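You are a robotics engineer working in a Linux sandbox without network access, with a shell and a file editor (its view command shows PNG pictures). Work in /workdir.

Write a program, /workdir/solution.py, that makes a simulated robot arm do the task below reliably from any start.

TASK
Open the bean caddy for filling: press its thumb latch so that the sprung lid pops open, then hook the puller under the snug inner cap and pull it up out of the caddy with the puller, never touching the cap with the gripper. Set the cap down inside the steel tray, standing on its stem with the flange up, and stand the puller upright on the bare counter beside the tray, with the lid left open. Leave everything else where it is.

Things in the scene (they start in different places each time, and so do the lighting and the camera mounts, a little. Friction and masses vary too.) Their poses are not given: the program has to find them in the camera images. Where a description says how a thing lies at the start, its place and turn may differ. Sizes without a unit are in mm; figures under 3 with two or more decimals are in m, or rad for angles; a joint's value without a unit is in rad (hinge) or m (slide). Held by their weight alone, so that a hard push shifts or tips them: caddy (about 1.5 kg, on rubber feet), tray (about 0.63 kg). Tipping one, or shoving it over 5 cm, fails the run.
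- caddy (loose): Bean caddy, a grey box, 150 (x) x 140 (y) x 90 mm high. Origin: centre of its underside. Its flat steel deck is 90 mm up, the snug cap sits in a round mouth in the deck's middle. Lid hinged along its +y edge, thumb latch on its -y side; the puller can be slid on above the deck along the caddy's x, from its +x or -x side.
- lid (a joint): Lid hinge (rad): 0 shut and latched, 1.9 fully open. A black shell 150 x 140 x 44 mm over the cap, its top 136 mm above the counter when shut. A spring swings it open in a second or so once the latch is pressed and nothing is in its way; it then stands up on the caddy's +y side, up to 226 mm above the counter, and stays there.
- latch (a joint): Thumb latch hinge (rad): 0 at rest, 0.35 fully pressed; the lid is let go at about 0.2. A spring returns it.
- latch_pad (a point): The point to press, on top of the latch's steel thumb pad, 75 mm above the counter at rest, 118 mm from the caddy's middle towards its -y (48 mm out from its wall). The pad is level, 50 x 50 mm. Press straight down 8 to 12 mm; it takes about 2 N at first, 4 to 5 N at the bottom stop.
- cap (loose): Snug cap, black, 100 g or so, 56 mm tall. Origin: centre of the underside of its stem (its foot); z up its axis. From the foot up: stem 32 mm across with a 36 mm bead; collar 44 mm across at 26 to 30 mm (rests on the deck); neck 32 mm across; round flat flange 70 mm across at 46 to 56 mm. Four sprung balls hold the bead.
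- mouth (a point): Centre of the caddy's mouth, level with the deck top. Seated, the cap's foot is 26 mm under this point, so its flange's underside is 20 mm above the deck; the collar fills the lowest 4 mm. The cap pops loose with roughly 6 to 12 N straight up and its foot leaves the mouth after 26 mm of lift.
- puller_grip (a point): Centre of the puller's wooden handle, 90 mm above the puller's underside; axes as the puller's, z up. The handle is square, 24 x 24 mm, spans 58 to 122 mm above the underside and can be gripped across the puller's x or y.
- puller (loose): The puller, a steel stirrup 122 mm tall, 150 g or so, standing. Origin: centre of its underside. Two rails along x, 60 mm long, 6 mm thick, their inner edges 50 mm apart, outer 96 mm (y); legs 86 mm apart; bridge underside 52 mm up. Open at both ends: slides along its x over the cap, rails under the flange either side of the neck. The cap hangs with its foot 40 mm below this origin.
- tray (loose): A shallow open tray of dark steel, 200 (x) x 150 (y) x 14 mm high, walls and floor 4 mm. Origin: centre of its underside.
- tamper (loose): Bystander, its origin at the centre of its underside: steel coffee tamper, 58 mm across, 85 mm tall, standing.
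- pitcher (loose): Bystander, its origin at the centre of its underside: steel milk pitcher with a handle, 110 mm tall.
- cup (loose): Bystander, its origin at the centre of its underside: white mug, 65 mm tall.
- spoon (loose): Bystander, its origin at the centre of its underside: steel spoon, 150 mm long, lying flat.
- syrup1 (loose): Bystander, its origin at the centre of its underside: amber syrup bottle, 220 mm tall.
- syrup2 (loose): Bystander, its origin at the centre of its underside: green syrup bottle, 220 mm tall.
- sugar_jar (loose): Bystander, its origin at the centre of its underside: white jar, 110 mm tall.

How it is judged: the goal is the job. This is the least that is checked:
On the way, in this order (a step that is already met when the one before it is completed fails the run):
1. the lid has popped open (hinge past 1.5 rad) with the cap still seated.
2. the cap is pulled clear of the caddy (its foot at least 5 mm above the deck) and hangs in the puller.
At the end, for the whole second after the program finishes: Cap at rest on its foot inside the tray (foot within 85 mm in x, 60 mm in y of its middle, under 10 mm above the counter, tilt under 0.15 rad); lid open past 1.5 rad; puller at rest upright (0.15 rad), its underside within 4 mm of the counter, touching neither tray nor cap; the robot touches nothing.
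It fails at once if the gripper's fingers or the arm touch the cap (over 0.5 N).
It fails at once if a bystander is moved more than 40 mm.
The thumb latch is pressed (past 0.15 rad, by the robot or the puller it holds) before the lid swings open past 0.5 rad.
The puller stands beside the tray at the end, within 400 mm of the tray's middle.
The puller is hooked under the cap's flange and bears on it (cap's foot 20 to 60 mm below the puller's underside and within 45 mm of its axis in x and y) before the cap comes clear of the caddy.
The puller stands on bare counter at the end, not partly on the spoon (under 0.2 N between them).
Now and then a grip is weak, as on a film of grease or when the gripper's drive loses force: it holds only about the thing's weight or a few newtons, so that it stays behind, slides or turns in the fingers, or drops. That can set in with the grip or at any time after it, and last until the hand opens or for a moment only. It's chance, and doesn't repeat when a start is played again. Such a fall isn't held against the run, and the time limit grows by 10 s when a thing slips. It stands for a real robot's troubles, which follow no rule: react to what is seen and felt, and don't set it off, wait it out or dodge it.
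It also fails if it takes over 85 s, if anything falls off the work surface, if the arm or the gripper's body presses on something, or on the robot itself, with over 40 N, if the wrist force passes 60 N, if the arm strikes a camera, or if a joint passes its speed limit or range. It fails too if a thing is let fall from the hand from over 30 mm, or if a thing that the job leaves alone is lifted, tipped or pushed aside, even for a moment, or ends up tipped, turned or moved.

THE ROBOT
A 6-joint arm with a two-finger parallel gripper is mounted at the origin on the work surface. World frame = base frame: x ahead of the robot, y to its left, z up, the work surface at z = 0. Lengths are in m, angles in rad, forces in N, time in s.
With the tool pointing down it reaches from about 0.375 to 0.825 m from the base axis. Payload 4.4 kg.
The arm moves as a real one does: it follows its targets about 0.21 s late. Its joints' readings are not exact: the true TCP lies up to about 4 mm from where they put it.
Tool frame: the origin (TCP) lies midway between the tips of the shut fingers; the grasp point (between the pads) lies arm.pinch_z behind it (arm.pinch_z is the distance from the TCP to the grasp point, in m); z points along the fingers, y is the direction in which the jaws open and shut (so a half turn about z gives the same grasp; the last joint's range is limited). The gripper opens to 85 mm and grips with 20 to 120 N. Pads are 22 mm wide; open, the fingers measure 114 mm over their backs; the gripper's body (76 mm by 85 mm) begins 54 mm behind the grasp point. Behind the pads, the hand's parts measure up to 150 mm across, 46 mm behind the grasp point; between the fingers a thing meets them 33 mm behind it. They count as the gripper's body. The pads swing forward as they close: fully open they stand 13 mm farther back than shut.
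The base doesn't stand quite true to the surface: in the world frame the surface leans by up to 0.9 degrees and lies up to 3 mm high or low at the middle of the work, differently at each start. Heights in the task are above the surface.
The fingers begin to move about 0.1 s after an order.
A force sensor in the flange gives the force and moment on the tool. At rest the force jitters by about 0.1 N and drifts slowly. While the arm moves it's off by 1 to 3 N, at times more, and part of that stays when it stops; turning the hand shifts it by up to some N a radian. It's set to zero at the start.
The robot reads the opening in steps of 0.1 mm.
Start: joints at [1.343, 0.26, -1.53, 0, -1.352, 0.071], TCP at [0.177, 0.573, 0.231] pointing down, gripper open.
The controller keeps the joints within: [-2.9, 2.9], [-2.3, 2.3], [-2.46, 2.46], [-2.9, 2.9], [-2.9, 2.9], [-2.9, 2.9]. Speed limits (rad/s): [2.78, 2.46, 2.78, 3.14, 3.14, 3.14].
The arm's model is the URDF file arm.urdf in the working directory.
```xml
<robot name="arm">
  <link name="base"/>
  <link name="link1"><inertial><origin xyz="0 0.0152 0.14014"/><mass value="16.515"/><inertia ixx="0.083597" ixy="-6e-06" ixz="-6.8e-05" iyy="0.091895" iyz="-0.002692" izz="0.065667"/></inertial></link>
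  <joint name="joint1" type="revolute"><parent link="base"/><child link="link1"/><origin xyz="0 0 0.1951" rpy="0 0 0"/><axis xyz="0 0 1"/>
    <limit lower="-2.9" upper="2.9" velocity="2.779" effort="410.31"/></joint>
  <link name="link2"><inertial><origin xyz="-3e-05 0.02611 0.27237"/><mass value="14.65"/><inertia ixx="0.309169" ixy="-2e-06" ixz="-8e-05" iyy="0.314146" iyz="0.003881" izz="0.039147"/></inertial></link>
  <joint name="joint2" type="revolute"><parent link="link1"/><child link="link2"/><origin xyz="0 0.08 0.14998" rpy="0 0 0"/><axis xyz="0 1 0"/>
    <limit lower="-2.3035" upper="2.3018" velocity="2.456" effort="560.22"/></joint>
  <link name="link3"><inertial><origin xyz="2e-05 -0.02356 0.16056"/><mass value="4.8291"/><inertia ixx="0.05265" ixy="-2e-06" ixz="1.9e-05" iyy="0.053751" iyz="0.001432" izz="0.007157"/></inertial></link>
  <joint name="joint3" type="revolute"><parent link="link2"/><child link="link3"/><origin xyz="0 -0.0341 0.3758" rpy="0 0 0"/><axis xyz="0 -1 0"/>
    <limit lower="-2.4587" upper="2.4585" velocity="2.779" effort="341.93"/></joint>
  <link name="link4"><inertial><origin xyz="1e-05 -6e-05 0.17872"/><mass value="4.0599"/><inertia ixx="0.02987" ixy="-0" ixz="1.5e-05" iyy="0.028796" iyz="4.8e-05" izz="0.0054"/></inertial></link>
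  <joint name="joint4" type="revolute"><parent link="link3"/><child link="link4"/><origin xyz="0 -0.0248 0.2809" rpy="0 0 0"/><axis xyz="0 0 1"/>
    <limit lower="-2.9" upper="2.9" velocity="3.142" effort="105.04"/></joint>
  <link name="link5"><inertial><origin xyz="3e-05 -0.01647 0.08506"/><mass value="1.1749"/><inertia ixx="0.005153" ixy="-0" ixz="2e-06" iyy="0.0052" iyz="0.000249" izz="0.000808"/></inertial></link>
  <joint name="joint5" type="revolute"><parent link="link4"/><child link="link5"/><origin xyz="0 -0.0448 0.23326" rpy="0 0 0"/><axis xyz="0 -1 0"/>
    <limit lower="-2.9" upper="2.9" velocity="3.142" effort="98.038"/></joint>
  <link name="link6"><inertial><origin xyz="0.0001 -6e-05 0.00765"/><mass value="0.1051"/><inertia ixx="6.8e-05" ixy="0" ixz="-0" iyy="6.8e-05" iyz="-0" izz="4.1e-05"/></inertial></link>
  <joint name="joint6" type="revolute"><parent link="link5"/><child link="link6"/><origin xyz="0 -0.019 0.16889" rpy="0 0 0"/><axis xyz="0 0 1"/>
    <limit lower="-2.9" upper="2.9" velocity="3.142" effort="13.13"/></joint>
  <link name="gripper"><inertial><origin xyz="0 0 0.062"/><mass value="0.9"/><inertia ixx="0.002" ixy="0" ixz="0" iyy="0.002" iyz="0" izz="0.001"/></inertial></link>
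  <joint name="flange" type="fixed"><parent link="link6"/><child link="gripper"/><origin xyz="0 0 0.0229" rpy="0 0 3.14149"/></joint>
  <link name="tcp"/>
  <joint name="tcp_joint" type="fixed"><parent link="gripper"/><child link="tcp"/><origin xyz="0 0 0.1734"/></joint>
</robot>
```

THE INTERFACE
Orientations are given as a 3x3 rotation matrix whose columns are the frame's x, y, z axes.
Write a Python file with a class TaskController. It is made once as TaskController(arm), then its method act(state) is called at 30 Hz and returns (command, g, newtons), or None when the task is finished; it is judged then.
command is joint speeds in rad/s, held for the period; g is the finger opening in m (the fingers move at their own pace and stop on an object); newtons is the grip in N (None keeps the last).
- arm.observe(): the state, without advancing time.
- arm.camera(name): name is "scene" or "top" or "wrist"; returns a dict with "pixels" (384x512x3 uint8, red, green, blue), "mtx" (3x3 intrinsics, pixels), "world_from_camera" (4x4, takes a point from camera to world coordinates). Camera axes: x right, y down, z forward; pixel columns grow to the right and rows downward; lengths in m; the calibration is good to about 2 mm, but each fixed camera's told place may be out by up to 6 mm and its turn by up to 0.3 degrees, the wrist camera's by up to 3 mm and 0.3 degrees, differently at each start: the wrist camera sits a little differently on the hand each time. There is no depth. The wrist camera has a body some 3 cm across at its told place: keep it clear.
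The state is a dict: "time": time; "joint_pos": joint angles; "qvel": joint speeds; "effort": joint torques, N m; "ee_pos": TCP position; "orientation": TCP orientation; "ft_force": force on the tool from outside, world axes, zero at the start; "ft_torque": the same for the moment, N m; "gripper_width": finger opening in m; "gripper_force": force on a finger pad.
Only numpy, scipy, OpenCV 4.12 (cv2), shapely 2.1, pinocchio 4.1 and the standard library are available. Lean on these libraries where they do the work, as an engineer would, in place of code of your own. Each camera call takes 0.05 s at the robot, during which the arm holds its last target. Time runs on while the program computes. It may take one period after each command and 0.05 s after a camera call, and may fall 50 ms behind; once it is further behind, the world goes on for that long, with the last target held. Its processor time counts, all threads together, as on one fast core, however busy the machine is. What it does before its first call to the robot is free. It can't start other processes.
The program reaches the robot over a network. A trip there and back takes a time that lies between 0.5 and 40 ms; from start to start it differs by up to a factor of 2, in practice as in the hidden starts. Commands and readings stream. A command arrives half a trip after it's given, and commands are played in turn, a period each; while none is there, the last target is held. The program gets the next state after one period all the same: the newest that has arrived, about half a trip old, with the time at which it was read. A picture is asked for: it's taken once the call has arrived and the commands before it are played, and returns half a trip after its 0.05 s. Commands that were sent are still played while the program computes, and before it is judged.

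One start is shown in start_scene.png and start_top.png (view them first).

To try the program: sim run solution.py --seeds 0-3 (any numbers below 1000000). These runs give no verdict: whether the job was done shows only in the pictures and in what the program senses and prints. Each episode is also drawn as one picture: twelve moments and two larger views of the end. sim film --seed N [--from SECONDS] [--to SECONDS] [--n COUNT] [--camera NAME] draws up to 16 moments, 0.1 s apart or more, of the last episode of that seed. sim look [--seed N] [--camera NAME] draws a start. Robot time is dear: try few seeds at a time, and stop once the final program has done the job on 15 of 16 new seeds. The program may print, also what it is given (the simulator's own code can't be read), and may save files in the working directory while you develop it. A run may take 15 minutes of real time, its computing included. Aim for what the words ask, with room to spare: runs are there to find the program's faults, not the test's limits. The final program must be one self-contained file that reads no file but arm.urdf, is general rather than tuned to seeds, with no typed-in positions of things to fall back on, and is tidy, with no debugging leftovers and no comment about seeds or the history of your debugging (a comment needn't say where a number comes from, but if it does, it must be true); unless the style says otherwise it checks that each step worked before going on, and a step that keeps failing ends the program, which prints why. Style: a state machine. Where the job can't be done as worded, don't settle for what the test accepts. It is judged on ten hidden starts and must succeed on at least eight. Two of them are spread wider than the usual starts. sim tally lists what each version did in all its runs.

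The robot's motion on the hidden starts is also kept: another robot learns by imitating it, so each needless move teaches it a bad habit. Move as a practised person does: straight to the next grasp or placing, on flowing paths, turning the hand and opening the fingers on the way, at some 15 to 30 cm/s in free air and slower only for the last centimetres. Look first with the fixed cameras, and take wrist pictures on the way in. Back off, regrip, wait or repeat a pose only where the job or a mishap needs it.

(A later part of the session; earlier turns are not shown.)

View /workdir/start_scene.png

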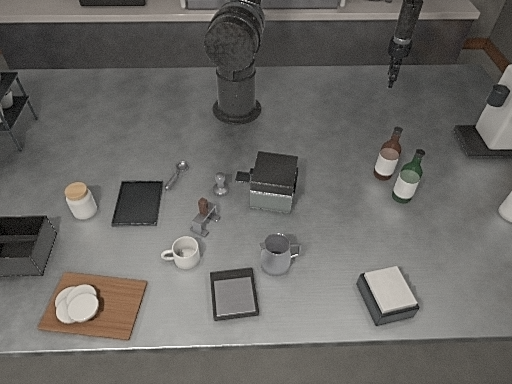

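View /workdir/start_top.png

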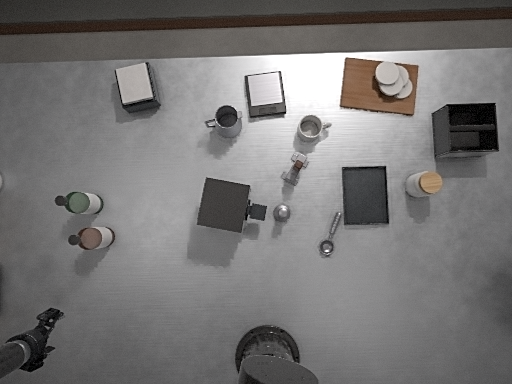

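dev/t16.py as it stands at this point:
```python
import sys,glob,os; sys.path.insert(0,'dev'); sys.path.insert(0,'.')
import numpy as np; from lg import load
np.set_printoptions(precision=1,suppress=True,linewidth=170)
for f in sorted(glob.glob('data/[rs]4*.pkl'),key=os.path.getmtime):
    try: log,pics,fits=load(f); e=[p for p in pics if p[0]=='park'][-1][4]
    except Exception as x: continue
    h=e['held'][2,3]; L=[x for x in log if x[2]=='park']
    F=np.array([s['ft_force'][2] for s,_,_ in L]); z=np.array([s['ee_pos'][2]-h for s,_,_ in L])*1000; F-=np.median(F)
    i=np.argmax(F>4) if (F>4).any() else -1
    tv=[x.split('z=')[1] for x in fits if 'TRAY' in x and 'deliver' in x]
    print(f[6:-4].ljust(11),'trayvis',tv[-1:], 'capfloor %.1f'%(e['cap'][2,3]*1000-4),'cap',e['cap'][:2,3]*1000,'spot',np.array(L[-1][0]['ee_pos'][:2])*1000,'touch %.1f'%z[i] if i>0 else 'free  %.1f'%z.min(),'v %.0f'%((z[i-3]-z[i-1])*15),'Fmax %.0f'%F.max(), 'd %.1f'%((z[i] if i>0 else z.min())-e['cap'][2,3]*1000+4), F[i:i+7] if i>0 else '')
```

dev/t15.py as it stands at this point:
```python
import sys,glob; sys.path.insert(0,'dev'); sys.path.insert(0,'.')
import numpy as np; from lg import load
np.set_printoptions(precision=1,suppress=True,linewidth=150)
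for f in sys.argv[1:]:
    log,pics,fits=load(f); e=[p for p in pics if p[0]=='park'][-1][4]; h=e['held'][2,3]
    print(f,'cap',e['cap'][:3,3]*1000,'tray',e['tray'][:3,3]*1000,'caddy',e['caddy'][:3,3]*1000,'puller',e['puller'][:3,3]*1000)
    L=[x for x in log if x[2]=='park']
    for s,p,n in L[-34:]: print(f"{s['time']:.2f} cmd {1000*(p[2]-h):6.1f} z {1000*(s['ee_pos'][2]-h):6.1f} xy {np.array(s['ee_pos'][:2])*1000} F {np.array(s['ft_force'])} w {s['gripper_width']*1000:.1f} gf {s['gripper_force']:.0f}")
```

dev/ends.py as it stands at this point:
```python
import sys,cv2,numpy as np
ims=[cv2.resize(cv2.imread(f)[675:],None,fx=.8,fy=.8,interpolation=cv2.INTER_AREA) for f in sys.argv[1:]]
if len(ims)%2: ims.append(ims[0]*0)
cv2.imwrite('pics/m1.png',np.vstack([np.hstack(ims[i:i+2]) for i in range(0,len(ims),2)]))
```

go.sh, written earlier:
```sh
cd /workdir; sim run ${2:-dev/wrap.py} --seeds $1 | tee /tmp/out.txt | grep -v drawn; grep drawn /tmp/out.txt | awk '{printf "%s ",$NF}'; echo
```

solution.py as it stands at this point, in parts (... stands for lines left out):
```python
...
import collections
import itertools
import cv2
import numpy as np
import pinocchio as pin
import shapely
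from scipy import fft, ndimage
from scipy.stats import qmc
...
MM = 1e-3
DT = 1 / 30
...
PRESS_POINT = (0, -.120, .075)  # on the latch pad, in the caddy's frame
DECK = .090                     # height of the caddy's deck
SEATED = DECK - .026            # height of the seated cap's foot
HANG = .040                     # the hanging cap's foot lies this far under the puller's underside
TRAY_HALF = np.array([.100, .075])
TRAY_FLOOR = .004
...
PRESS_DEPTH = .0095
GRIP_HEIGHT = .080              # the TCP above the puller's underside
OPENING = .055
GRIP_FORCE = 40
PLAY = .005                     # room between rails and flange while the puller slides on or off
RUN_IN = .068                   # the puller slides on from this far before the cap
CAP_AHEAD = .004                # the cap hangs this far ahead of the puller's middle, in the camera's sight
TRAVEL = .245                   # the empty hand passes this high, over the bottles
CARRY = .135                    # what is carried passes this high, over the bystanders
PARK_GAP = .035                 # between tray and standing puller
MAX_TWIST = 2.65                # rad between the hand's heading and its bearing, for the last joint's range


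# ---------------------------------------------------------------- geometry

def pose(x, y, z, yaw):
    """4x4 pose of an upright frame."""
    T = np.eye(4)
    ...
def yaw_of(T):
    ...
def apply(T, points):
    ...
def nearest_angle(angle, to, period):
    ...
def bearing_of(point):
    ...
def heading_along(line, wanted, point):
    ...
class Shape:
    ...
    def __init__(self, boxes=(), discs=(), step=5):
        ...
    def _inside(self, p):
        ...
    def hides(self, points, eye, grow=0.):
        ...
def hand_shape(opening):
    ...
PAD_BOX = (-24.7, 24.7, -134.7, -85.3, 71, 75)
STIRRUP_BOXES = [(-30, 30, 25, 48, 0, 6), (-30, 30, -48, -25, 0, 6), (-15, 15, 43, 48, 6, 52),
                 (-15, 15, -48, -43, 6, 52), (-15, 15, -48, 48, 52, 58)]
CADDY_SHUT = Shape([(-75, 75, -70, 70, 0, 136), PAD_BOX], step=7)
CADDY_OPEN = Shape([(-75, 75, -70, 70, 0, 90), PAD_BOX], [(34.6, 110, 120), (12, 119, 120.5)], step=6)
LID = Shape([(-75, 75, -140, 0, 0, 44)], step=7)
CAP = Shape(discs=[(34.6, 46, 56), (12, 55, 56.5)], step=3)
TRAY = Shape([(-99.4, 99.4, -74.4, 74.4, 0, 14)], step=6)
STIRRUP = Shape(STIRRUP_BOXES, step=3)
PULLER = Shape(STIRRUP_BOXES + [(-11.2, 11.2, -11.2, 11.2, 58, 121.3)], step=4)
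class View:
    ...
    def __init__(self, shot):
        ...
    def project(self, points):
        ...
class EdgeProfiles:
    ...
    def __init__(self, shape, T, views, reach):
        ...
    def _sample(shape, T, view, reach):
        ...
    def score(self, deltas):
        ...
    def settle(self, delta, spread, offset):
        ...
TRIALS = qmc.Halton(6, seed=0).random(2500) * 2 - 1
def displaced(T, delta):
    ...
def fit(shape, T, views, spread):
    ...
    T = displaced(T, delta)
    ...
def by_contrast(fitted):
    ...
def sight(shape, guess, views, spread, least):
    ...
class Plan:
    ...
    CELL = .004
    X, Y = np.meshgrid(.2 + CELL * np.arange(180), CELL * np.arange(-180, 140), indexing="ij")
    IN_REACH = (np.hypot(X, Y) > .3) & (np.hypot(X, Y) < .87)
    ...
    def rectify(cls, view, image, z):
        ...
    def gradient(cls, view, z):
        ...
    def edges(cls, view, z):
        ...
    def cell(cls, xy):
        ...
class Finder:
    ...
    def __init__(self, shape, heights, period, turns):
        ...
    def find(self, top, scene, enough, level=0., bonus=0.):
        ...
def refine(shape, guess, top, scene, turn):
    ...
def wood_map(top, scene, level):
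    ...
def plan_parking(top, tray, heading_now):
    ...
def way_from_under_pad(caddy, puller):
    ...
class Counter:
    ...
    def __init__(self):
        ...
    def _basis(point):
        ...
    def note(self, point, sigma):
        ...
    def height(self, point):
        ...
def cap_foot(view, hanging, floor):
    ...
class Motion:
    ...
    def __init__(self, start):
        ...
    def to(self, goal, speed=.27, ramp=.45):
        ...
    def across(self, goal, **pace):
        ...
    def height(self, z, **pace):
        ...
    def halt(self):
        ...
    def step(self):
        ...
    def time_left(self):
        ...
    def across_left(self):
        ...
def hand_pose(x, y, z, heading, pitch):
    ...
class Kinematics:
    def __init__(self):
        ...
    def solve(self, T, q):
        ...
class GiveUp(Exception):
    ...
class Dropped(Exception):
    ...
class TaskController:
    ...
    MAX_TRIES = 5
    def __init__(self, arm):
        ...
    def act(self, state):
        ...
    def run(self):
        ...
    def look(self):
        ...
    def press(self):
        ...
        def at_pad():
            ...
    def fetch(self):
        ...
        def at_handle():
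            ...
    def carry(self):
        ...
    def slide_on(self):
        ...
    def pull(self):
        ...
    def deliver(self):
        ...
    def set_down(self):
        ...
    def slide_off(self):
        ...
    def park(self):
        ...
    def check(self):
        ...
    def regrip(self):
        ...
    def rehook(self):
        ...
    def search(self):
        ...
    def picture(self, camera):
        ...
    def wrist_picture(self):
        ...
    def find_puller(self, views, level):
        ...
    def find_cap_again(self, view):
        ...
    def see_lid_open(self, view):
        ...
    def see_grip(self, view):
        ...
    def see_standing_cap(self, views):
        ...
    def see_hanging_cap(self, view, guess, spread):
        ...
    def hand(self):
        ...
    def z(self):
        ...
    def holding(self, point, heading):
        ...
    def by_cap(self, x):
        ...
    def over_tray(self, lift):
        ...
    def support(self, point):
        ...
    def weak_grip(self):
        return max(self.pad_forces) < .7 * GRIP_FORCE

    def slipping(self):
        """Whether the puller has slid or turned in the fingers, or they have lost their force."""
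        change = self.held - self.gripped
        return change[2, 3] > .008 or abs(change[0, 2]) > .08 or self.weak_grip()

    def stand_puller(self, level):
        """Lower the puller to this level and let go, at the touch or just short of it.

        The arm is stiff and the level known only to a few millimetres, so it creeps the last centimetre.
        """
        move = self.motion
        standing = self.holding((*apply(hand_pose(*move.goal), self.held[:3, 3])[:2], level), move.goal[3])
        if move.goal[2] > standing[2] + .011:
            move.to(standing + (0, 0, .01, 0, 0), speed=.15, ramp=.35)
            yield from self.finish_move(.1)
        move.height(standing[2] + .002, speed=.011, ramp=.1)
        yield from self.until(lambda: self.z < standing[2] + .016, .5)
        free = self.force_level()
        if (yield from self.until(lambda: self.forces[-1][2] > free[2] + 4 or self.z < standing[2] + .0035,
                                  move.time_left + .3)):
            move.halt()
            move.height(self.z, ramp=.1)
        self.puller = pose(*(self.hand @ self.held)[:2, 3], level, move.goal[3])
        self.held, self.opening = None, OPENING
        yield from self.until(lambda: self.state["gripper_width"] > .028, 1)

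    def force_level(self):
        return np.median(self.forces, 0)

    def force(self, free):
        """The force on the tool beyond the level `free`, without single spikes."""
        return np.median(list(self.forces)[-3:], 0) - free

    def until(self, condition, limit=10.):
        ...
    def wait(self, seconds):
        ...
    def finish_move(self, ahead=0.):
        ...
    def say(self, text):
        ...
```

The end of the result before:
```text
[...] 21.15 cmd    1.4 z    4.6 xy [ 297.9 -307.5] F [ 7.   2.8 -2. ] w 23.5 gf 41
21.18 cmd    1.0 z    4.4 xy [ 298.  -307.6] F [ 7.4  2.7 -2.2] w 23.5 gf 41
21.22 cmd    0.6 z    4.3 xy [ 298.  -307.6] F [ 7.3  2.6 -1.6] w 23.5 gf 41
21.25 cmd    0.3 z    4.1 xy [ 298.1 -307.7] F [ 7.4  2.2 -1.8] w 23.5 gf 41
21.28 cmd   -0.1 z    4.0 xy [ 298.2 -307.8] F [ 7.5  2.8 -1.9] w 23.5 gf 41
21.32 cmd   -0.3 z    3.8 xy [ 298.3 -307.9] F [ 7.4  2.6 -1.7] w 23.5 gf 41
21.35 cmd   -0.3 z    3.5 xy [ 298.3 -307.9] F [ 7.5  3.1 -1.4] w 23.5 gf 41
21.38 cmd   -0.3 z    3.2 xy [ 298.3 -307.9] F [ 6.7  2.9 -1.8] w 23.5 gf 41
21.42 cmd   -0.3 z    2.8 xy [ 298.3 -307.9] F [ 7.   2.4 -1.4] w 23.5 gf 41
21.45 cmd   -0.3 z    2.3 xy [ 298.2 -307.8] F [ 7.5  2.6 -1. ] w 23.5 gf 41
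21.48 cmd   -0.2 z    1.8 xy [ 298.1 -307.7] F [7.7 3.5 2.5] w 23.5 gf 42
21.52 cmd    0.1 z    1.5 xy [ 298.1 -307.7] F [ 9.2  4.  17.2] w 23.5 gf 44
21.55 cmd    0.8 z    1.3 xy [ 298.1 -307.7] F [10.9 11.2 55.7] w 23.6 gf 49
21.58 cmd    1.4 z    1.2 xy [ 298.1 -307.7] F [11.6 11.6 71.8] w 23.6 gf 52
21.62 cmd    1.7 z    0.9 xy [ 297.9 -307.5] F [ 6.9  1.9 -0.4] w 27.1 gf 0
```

```bash
cd /workdir && python3 - <<'E'
s=open('solution.py').read()
s=s.replace("PARK_GAP = .035                 # between tray and standing puller\n","PARK_GAP = .035                 # between tray and standing puller\nLET_GO = .005                   # the puller is let go this far above the counter's estimated height\n")
a=s.index('    def stand_puller'); b=s.index('    def force_level')
s=s[:a]+'''    def stand_puller(self, level):
        """Lower the puller to just above this level and let go; at once if it touches sooner.

        The level is known only to a few millimetres, and the arm is so stiff that a firmly gripped puller
        pressed on the counter can overload the wrist before the fingers open.
        """
        move = self.motion
        goal = self.holding((*apply(hand_pose(*move.goal), self.held[:3, 3])[:2], level + LET_GO), move.goal[3])
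        goal[2] += .03 * abs((hand_pose(*goal) @ self.held)[2, 0])  # the lower end of the rails comes down first
        if move.goal[2] > goal[2] + .007:
            move.to(goal + (0, 0, .006, 0, 0), speed=.12, ramp=.4)
            yield from self.finish_move(.15)
        move.height(goal[2], speed=.012, ramp=.1)
        yield from self.until(lambda: self.z < goal[2] + .012, .5)
        free = self.force_level()
        if (yield from self.until(lambda: self.forces[-1][2] > free[2] + 3 or self.z < goal[2] + .001,
                                  move.time_left + .3)):
            move.halt()
            move.height(self.z, ramp=.1)
        self.puller = pose(*(self.hand @ self.held)[:2, 3], level, move.goal[3])
        self.held, self.opening = None, OPENING
        yield from self.until(lambda: self.state["gripper_width"] > .028, 1)

'''+s[b:]
open('solution.py','w').write(s)
E
bash dev/go.sh 403,209,10; python3 dev/t16.py | tail -3;  python3 dev/t15.py $(grep -o 'data/s.*pkl' /tmp/out.txt | head -1) | tail -22; sim tally | tail -2
```

```text
seed 403: ran (24.03 s, 0.19 s of it while the program computed)
  peaks (forces smoothed over 0.04 s; joint_speed as a share of its limit): {'wrist_N': 24.28, 'joint_speed': 0.54}
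  printed:
    log data/s4535_76_1.pkl
    rise 1.6 at -0.9 floor 0.8; rise 4.2 at -3.3 floor 0.8;  22.6 s  finished
seed 209: ran (23.55 s, 0.23 s of it while the program computed)
  peaks (forces smoothed over 0.04 s; joint_speed as a share of its limit): {'wrist_N': 23.43, 'joint_speed': 0.35}
  printed:
    log data/s4434_244_5.pkl
    rise 0.0 at -1.0 floor -1.0; rise 3.0 at -4.6 floor -1.6;  22.1 s  finished
seed 10: ran (23.33 s, 0.15 s of it while the program computed)
  peaks (forces smoothed over 0.04 s; joint_speed as a share of its limit): {'wrist_N': 25.42, 'joint_speed': 0.36}
  printed:
    log data/s4799_90_3.pkl
    rise -0.1 at 0.1 floor -0.1; rise 1.8 at -3.5 floor -1.7; rise 3.9 at -5.6 floor -1.7;  21.9 s  finished
3 run
/workdir/pics/film_155_10.png /workdir/pics/film_155_209.png /workdir/pics/film_155_403.png 
4434_244_5  trayvis ['-0.9'] capfloor -0.6 cap [ 584.  -339.1] spot [ 421.7 -383.4] free  5.9 v 5 Fmax 2 d 6.5 
4799_90_3   trayvis ['-4.0'] capfloor -4.4 cap [ 491.3 -353.2] spot [ 657.9 -338.9] free  2.5 v 1 Fmax 2 d 6.9 
4535_76_1   trayvis ['-1.0'] capfloor -2.2 cap [ 460.5 -321.4] spot [ 297.4 -307.4] free  3.8 v 3 Fmax 2 d 6.0 
20.98 cmd    5.6 z    7.7 xy [ 296.5 -306.5] F [ 7.1  2.9 -2.1] w 23.5 gf 41
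21.01 cmd    5.2 z    7.3 xy [ 296.7 -306.6] F [ 6.7  2.3 -1.6] w 23.5 gf 41
21.04 cmd    4.8 z    7.2 xy [ 297.  -306.8] F [ 7.3  2.2 -1.8] w 23.5 gf 41
21.07 cmd    4.4 z    7.1 xy [ 297.2 -307. ] F [ 6.6  2.3 -1.5] w 23.5 gf 41
21.11 cmd    4.0 z    6.9 xy [ 297.4 -307.2] F [ 7.2  2.5 -1.9] w 23.5 gf 41
21.14 cmd    3.7 z    6.8 xy [ 297.6 -307.4] F [ 7.4  2.5 -1.9] w 23.5 gf 41
21.18 cmd    3.5 z    6.7 xy [ 297.7 -307.5] F [ 7.3  2.6 -2.3] w 23.5 gf 41
21.21 cmd    3.4 z    6.5 xy [ 297.8 -307.6] F [ 7.3  2.4 -2. ] w 23.5 gf 41
21.24 cmd    3.4 z    6.4 xy [ 297.9 -307.7] F [ 7.4  2.6 -1.8] w 23.5 gf 41
21.27 cmd    3.4 z    6.2 xy [ 298.  -307.8] F [ 7.4  2.7 -1.5] w 23.5 gf 41
21.31 cmd    3.4 z    6.0 xy [ 298.  -307.8] F [ 7.1  2.5 -1.5] w 23.5 gf 41
21.34 cmd    3.4 z    5.8 xy [ 298.  -307.8] F [ 7.5  2.4 -1.3] w 23.5 gf 41
21.38 cmd    3.4 z    5.6 xy [ 298.  -307.8] F [ 7.1  2.7 -1.5] w 23.5 gf 41
21.41 cmd    3.4 z    5.3 xy [ 297.9 -307.7] F [ 7.   2.8 -1.2] w 23.5 gf 41
21.44 cmd    3.4 z    5.0 xy [ 297.8 -307.7] F [ 7.3  1.9 -1.3] w 23.5 gf 41
21.48 cmd    3.4 z    4.7 xy [ 297.7 -307.6] F [ 7.5  2.6 -1.5] w 23.5 gf 41
21.51 cmd    3.4 z    4.5 xy [ 297.7 -307.6] F [ 7.4  2.3 -1.9] w 23.5 gf 41
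21.54 cmd    3.4 z    4.3 xy [ 297.6 -307.5] F [ 7.3  2.1 -1.7] w 23.5 gf 41
21.57 cmd    3.4 z    4.1 xy [ 297.5 -307.5] F [ 7.   2.1 -1.5] w 23.5 gf 41
21.61 cmd    3.4 z    4.0 xy [ 297.5 -307.4] F [ 7.1  2.6 -2. ] w 23.5 gf 41
21.64 cmd    3.4 z    3.9 xy [ 297.5 -307.4] F [ 7.1  2.3 -1.6] w 23.5 gf 41
21.68 cmd    3.4 z    3.8 xy [ 297.4 -307.4] F [7.1 2.3 0. ] w 27.1 gf 0
version 14, solution.py: 8 runs, on seeds 400-407; peak wrist force 63 N, highest fall 2 mm, largest shift of a thing to be left alone 0 mm
The program as it stands hasn't run.
```

```bash
cd /workdir && sim tally | grep -v "as it stands" | tail -3; awk 'length>120' solution.py; bash dev/go.sh 500-507 solution.py; python3 dev/ends.py $(grep -o '/workdir/pics.*png' /tmp/out.txt); sim tally | tail -1
```

View /workdir/pics/m1.png

```text
version 12, dev/bias.py: 2 runs, on seeds 207,209; peak wrist force 39 N, highest fall 2 mm, largest shift of a thing to be left alone 0 mm
version 13, dev/wrap.py: 10 runs, on seeds 10,209,300-301,403; peak wrist force 52 N, highest fall 4 mm, largest shift of a thing to be left alone 0 mm
version 14, solution.py: 8 runs, on seeds 400-407; peak wrist force 63 N, highest fall 2 mm, largest shift of a thing to be left alone 0 mm
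seed 500: ran (23.4 s, 0.16 s of it while the program computed)
  peaks (forces smoothed over 0.04 s; joint_speed as a share of its limit): {'wrist_N': 22.02, 'joint_speed': 0.5}
  printed:
     21.9 s  finished
seed 501: ran (24.27 s, 0.16 s of it while the program computed)
  peaks (forces smoothed over 0.04 s; joint_speed as a share of its limit): {'wrist_N': 13.5, 'joint_speed': 0.54}
  printed:
     22.8 s  finished
seed 502: ran (23.22 s, 0.12 s of it while the program computed)
  peaks (forces smoothed over 0.04 s; joint_speed as a share of its limit): {'wrist_N': 17.04, 'joint_speed': 0.57}
  printed:
     21.8 s  finished
seed 503: ran (23.51 s, 0.18 s of it while the program computed)
  peaks (forces smoothed over 0.04 s; joint_speed as a share of its limit): {'wrist_N': 12.49, 'joint_speed': 0.44}
  printed:
     22.1 s  finished
seed 504: ran (24.49 s, 0.12 s of it while the program computed)
  peaks (forces smoothed over 0.04 s; joint_speed as a share of its limit): {'wrist_N': 17.66, 'joint_speed': 0.54}
  printed:
     23.0 s  finished
seed 505: ran (24.07 s, 0.12 s of it while the program computed)
  peaks (forces smoothed over 0.04 s; joint_speed as a share of its limit): {'wrist_N': 20.28, 'joint_speed': 0.33}
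  printed:
     22.6 s  finished
seed 506: ran (28.77 s, 0.23 s of it while the program computed)
  peaks (forces smoothed over 0.04 s; joint_speed as a share of its limit): {'wrist_N': 21.74, 'joint_speed': 0.57}
  printed:
     12.6 s  the grip is weak: putting the puller down
     27.3 s  finished
seed 507: ran (23.47 s, 0.13 s of it while the program computed)
  peaks (forces smoothed over 0.04 s; joint_speed as a share of its limit): {'wrist_N': 26.93, 'joint_speed': 0.42}
  printed:
     22.0 s  finished
8 run
/workdir/pics/film_163_500.png /workdir/pics/film_163_501.png /workdir/pics/film_163_502.png /workdir/pics/film_163_503.png /workdir/pics/film_163_504.png /workdir/pics/film_163_505.png /workdir/pics/film_163_506.png /workdir/pics/film_163_507.png 
version 15, solution.py as it stands: 8 runs, on seeds 500-507; peak wrist force 27 N, highest fall 4 mm, largest shift of a thing to be left alone 0 mm
```

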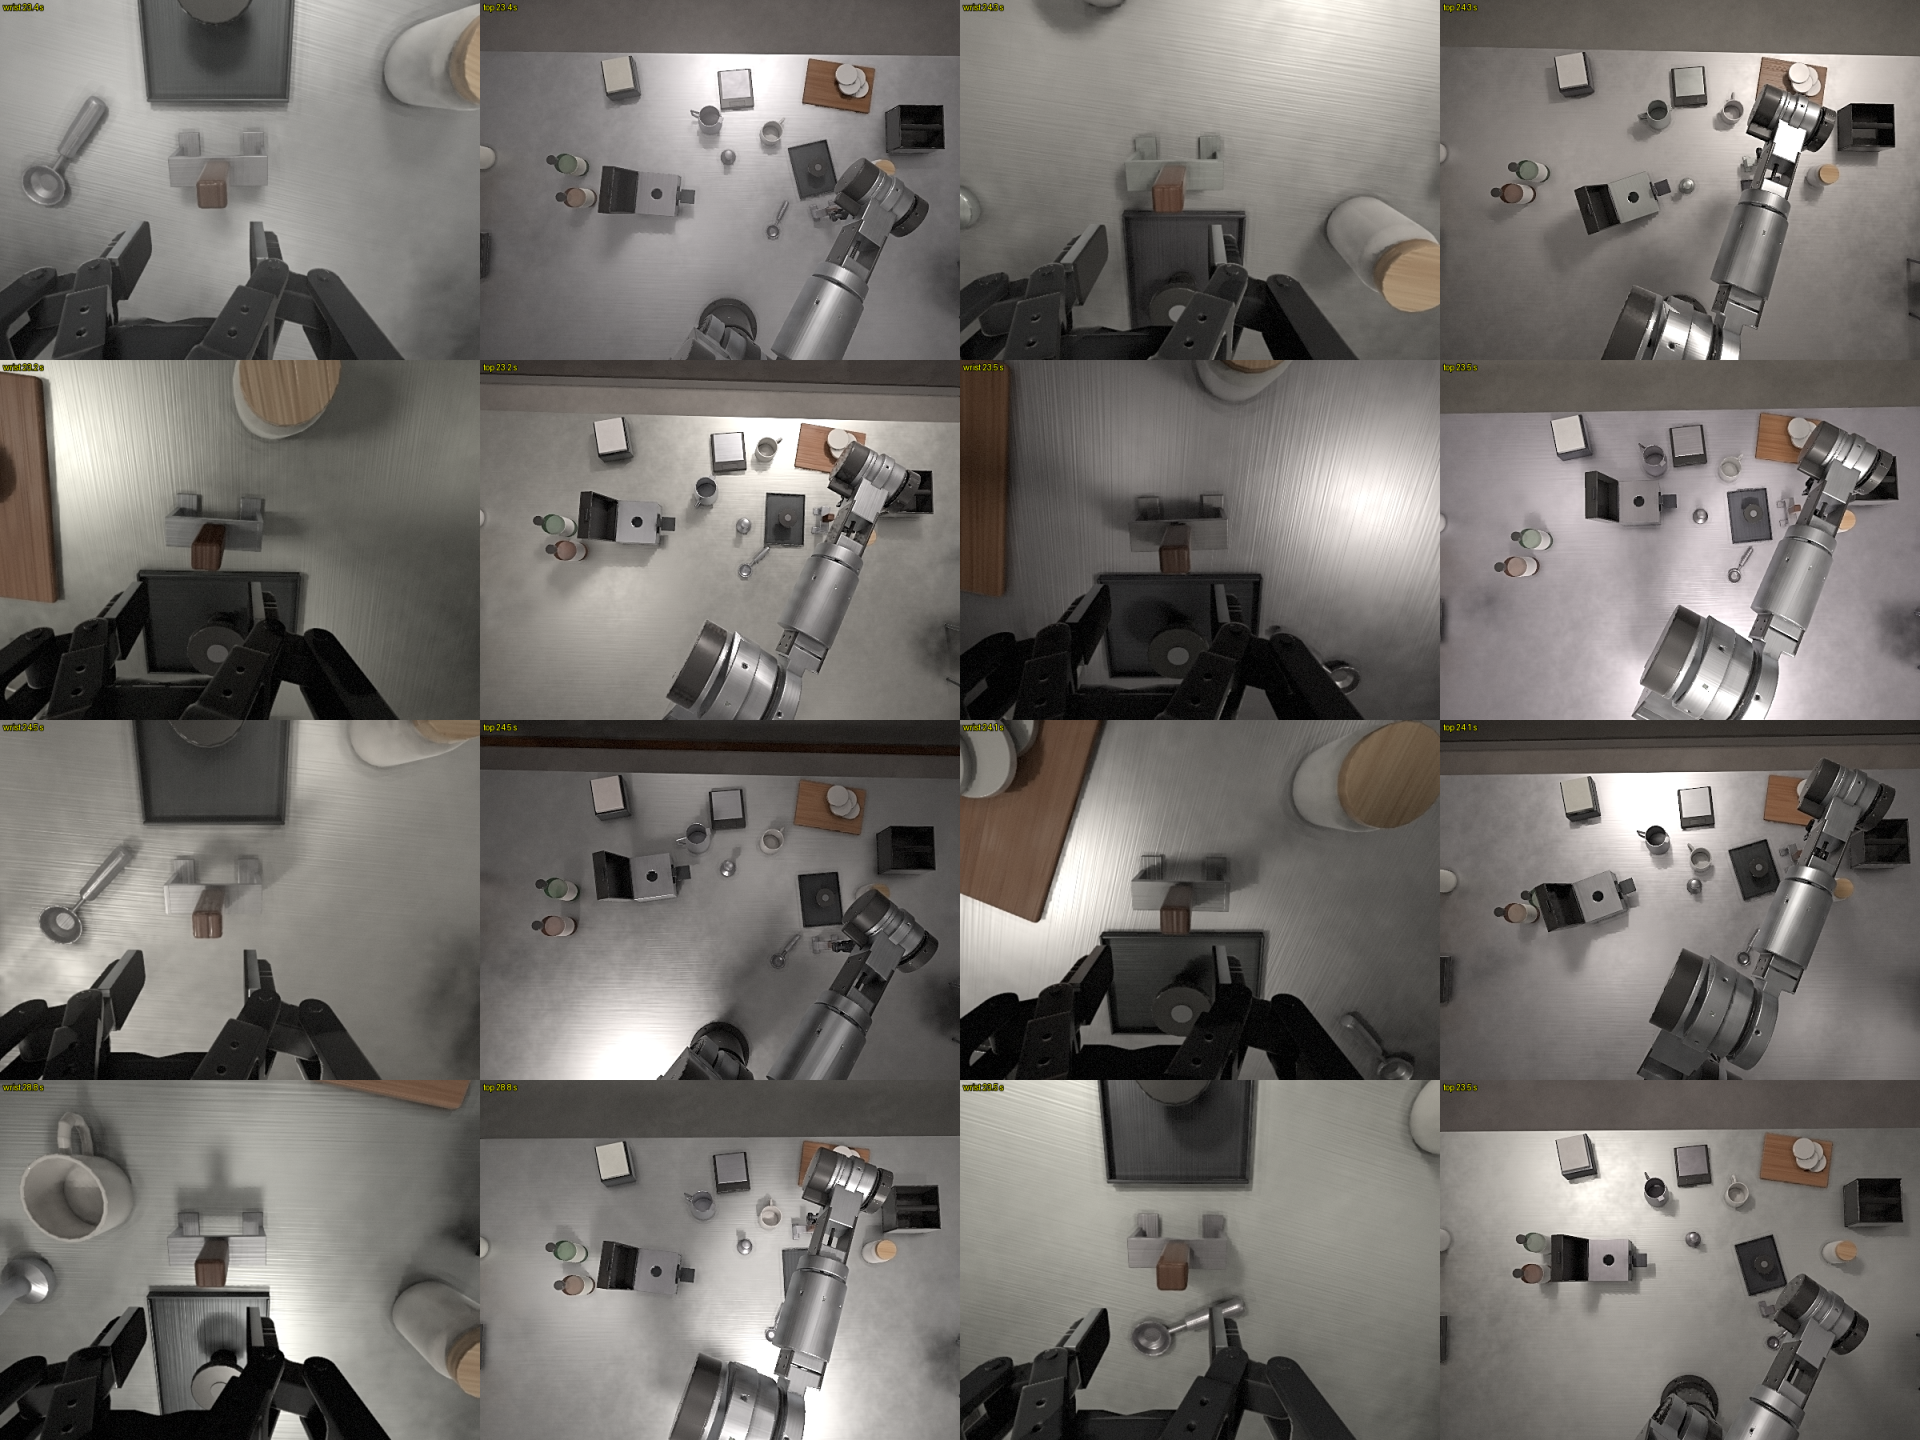

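```bash
cd /workdir && bash dev/go.sh 508-515 solution.py; python3 dev/ends.py $(grep -o '/workdir/pics.*png' /tmp/out.txt); sim tally | tail -1
```

View /workdir/pics/m1.png

```text
seed 508: ran (24.85 s, 0.15 s of it while the program computed)
  peaks (forces smoothed over 0.04 s; joint_speed as a share of its limit): {'wrist_N': 12.13, 'joint_speed': 0.59}
  printed:
     23.4 s  finished
seed 509: ran (24.6 s, 0.14 s of it while the program computed)
  peaks (forces smoothed over 0.04 s; joint_speed as a share of its limit): {'wrist_N': 26.76, 'joint_speed': 0.34}
  printed:
     23.1 s  finished
seed 510: ran (23.63 s, 0.13 s of it while the program computed)
  peaks (forces smoothed over 0.04 s; joint_speed as a share of its limit): {'wrist_N': 13.13, 'joint_speed': 0.53}
  printed:
     22.2 s  finished
seed 511: ran (24.52 s, 0.28 s of it while the program computed)
  peaks (forces smoothed over 0.04 s; joint_speed as a share of its limit): {'wrist_N': 25.83, 'joint_speed': 0.56}
  printed:
     23.1 s  finished
seed 512: ran (24.06 s, 0.12 s of it while the program computed)
  peaks (forces smoothed over 0.04 s; joint_speed as a share of its limit): {'wrist_N': 21.33, 'joint_speed': 0.57}
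  printed:
     22.6 s  finished
seed 513: ran (24.22 s, 0.12 s of it while the program computed)
  peaks (forces smoothed over 0.04 s; joint_speed as a share of its limit): {'wrist_N': 19.08, 'joint_speed': 0.29}
  printed:
     22.8 s  finished
seed 514: ran (23.17 s, 0.14 s of it while the program computed)
  peaks (forces smoothed over 0.04 s; joint_speed as a share of its limit): {'wrist_N': 11.71, 'joint_speed': 0.34}
  printed:
     21.7 s  finished
seed 515: ran (24.32 s, 0.13 s of it while the program computed)
  peaks (forces smoothed over 0.04 s; joint_speed as a share of its limit): {'wrist_N': 10.79, 'joint_speed': 0.37}
  printed:
     22.9 s  finished
8 run
/workdir/pics/film_171_508.png /workdir/pics/film_171_509.png /workdir/pics/film_171_510.png /workdir/pics/film_171_511.png /workdir/pics/film_171_512.png /workdir/pics/film_171_513.png /workdir/pics/film_171_514.png /workdir/pics/film_171_515.png 
version 15, solution.py as it stands: 16 runs, on seeds 500-515; peak wrist force 27 N, highest fall 4 mm, largest shift of a thing to be left alone 0 mm
```

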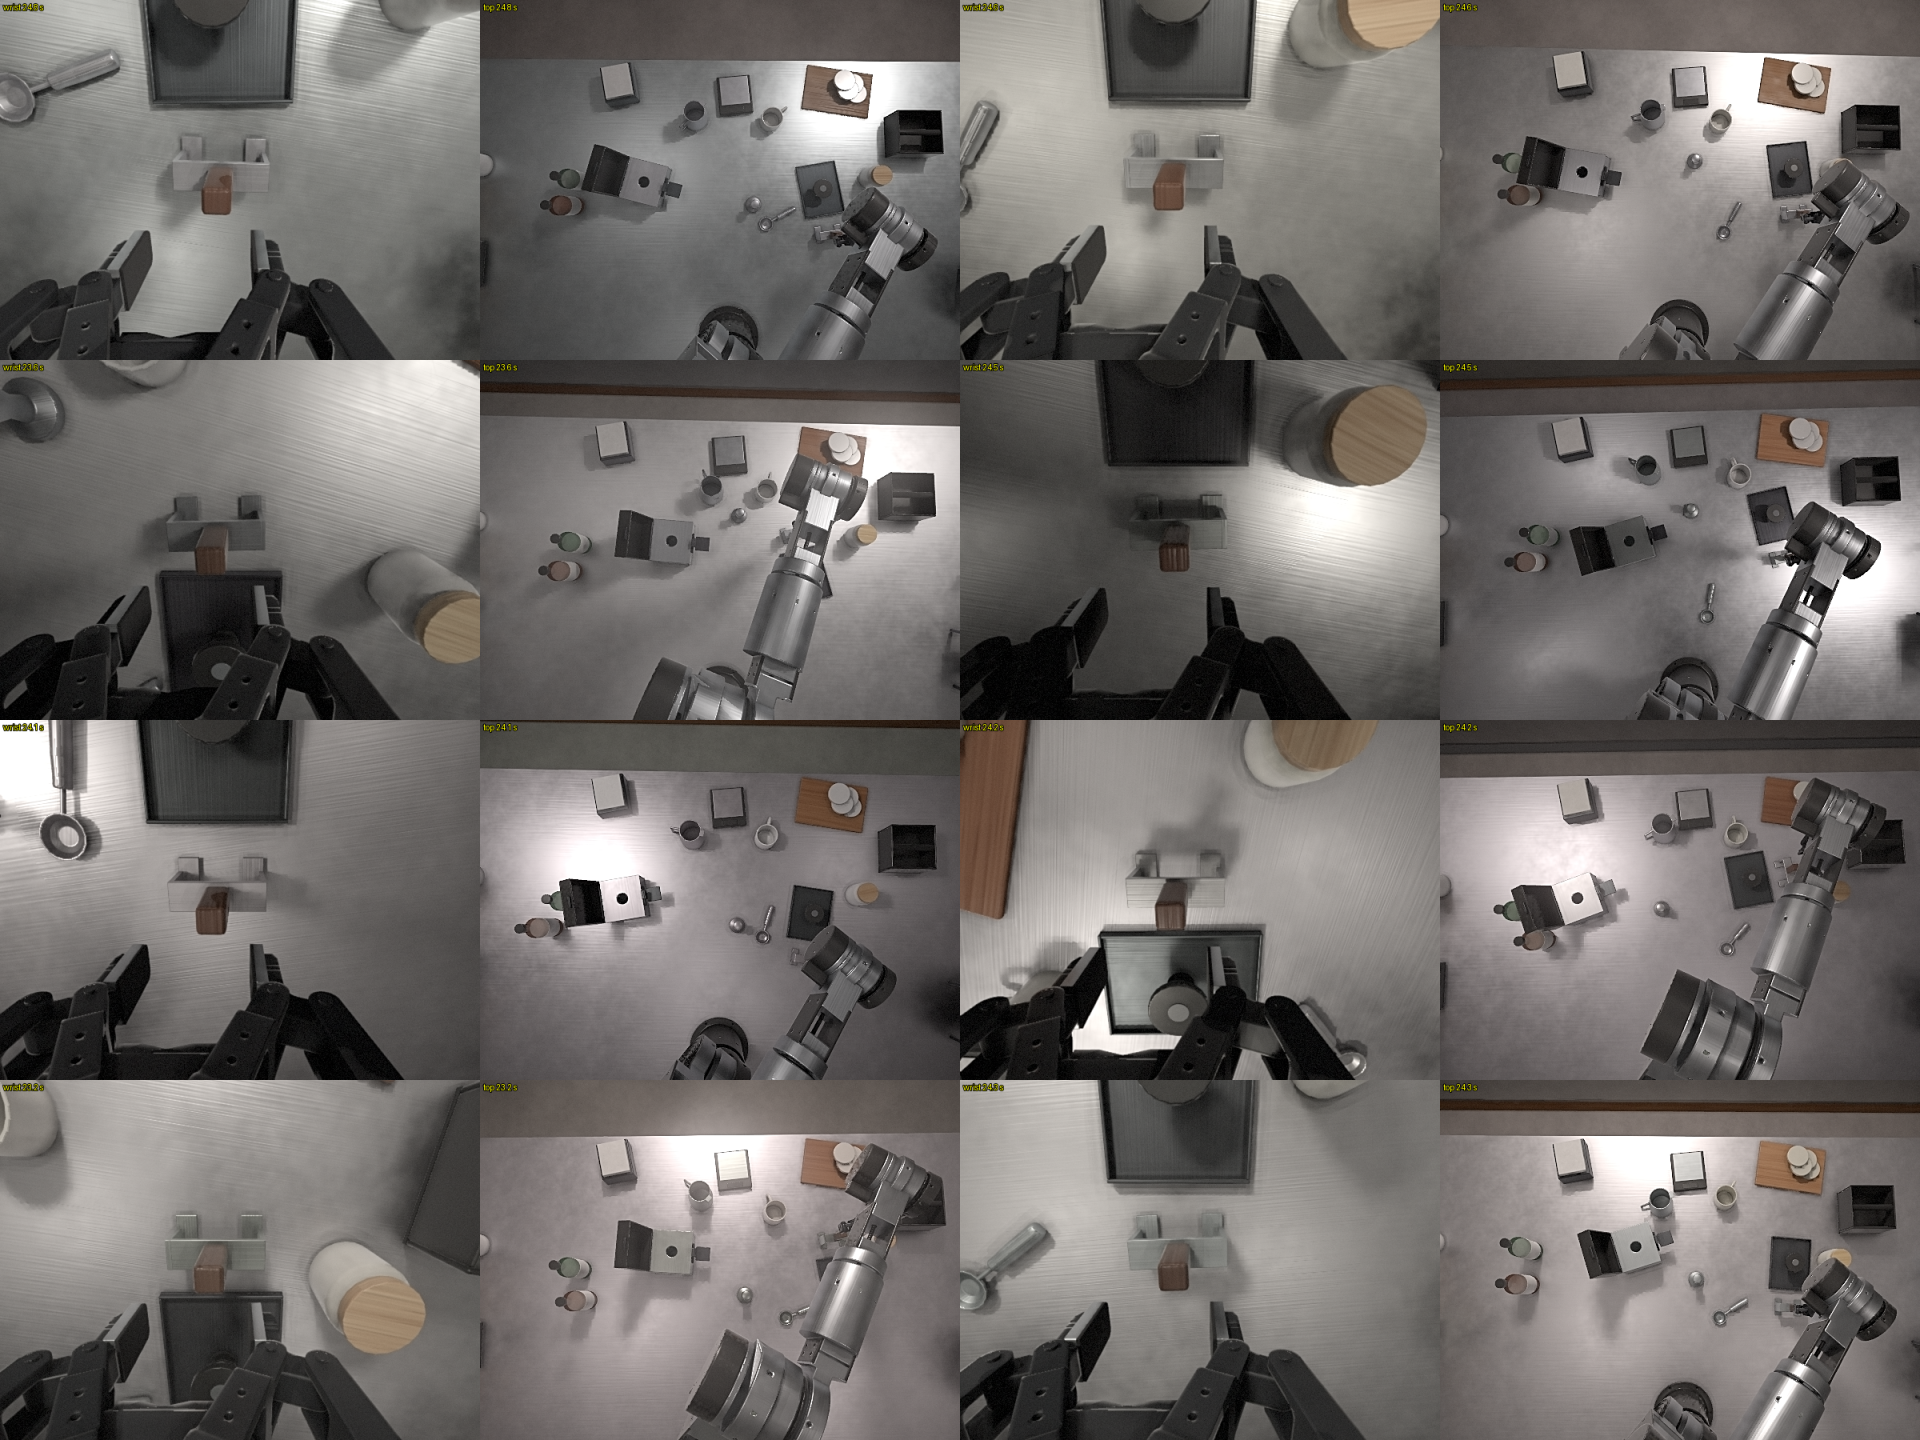

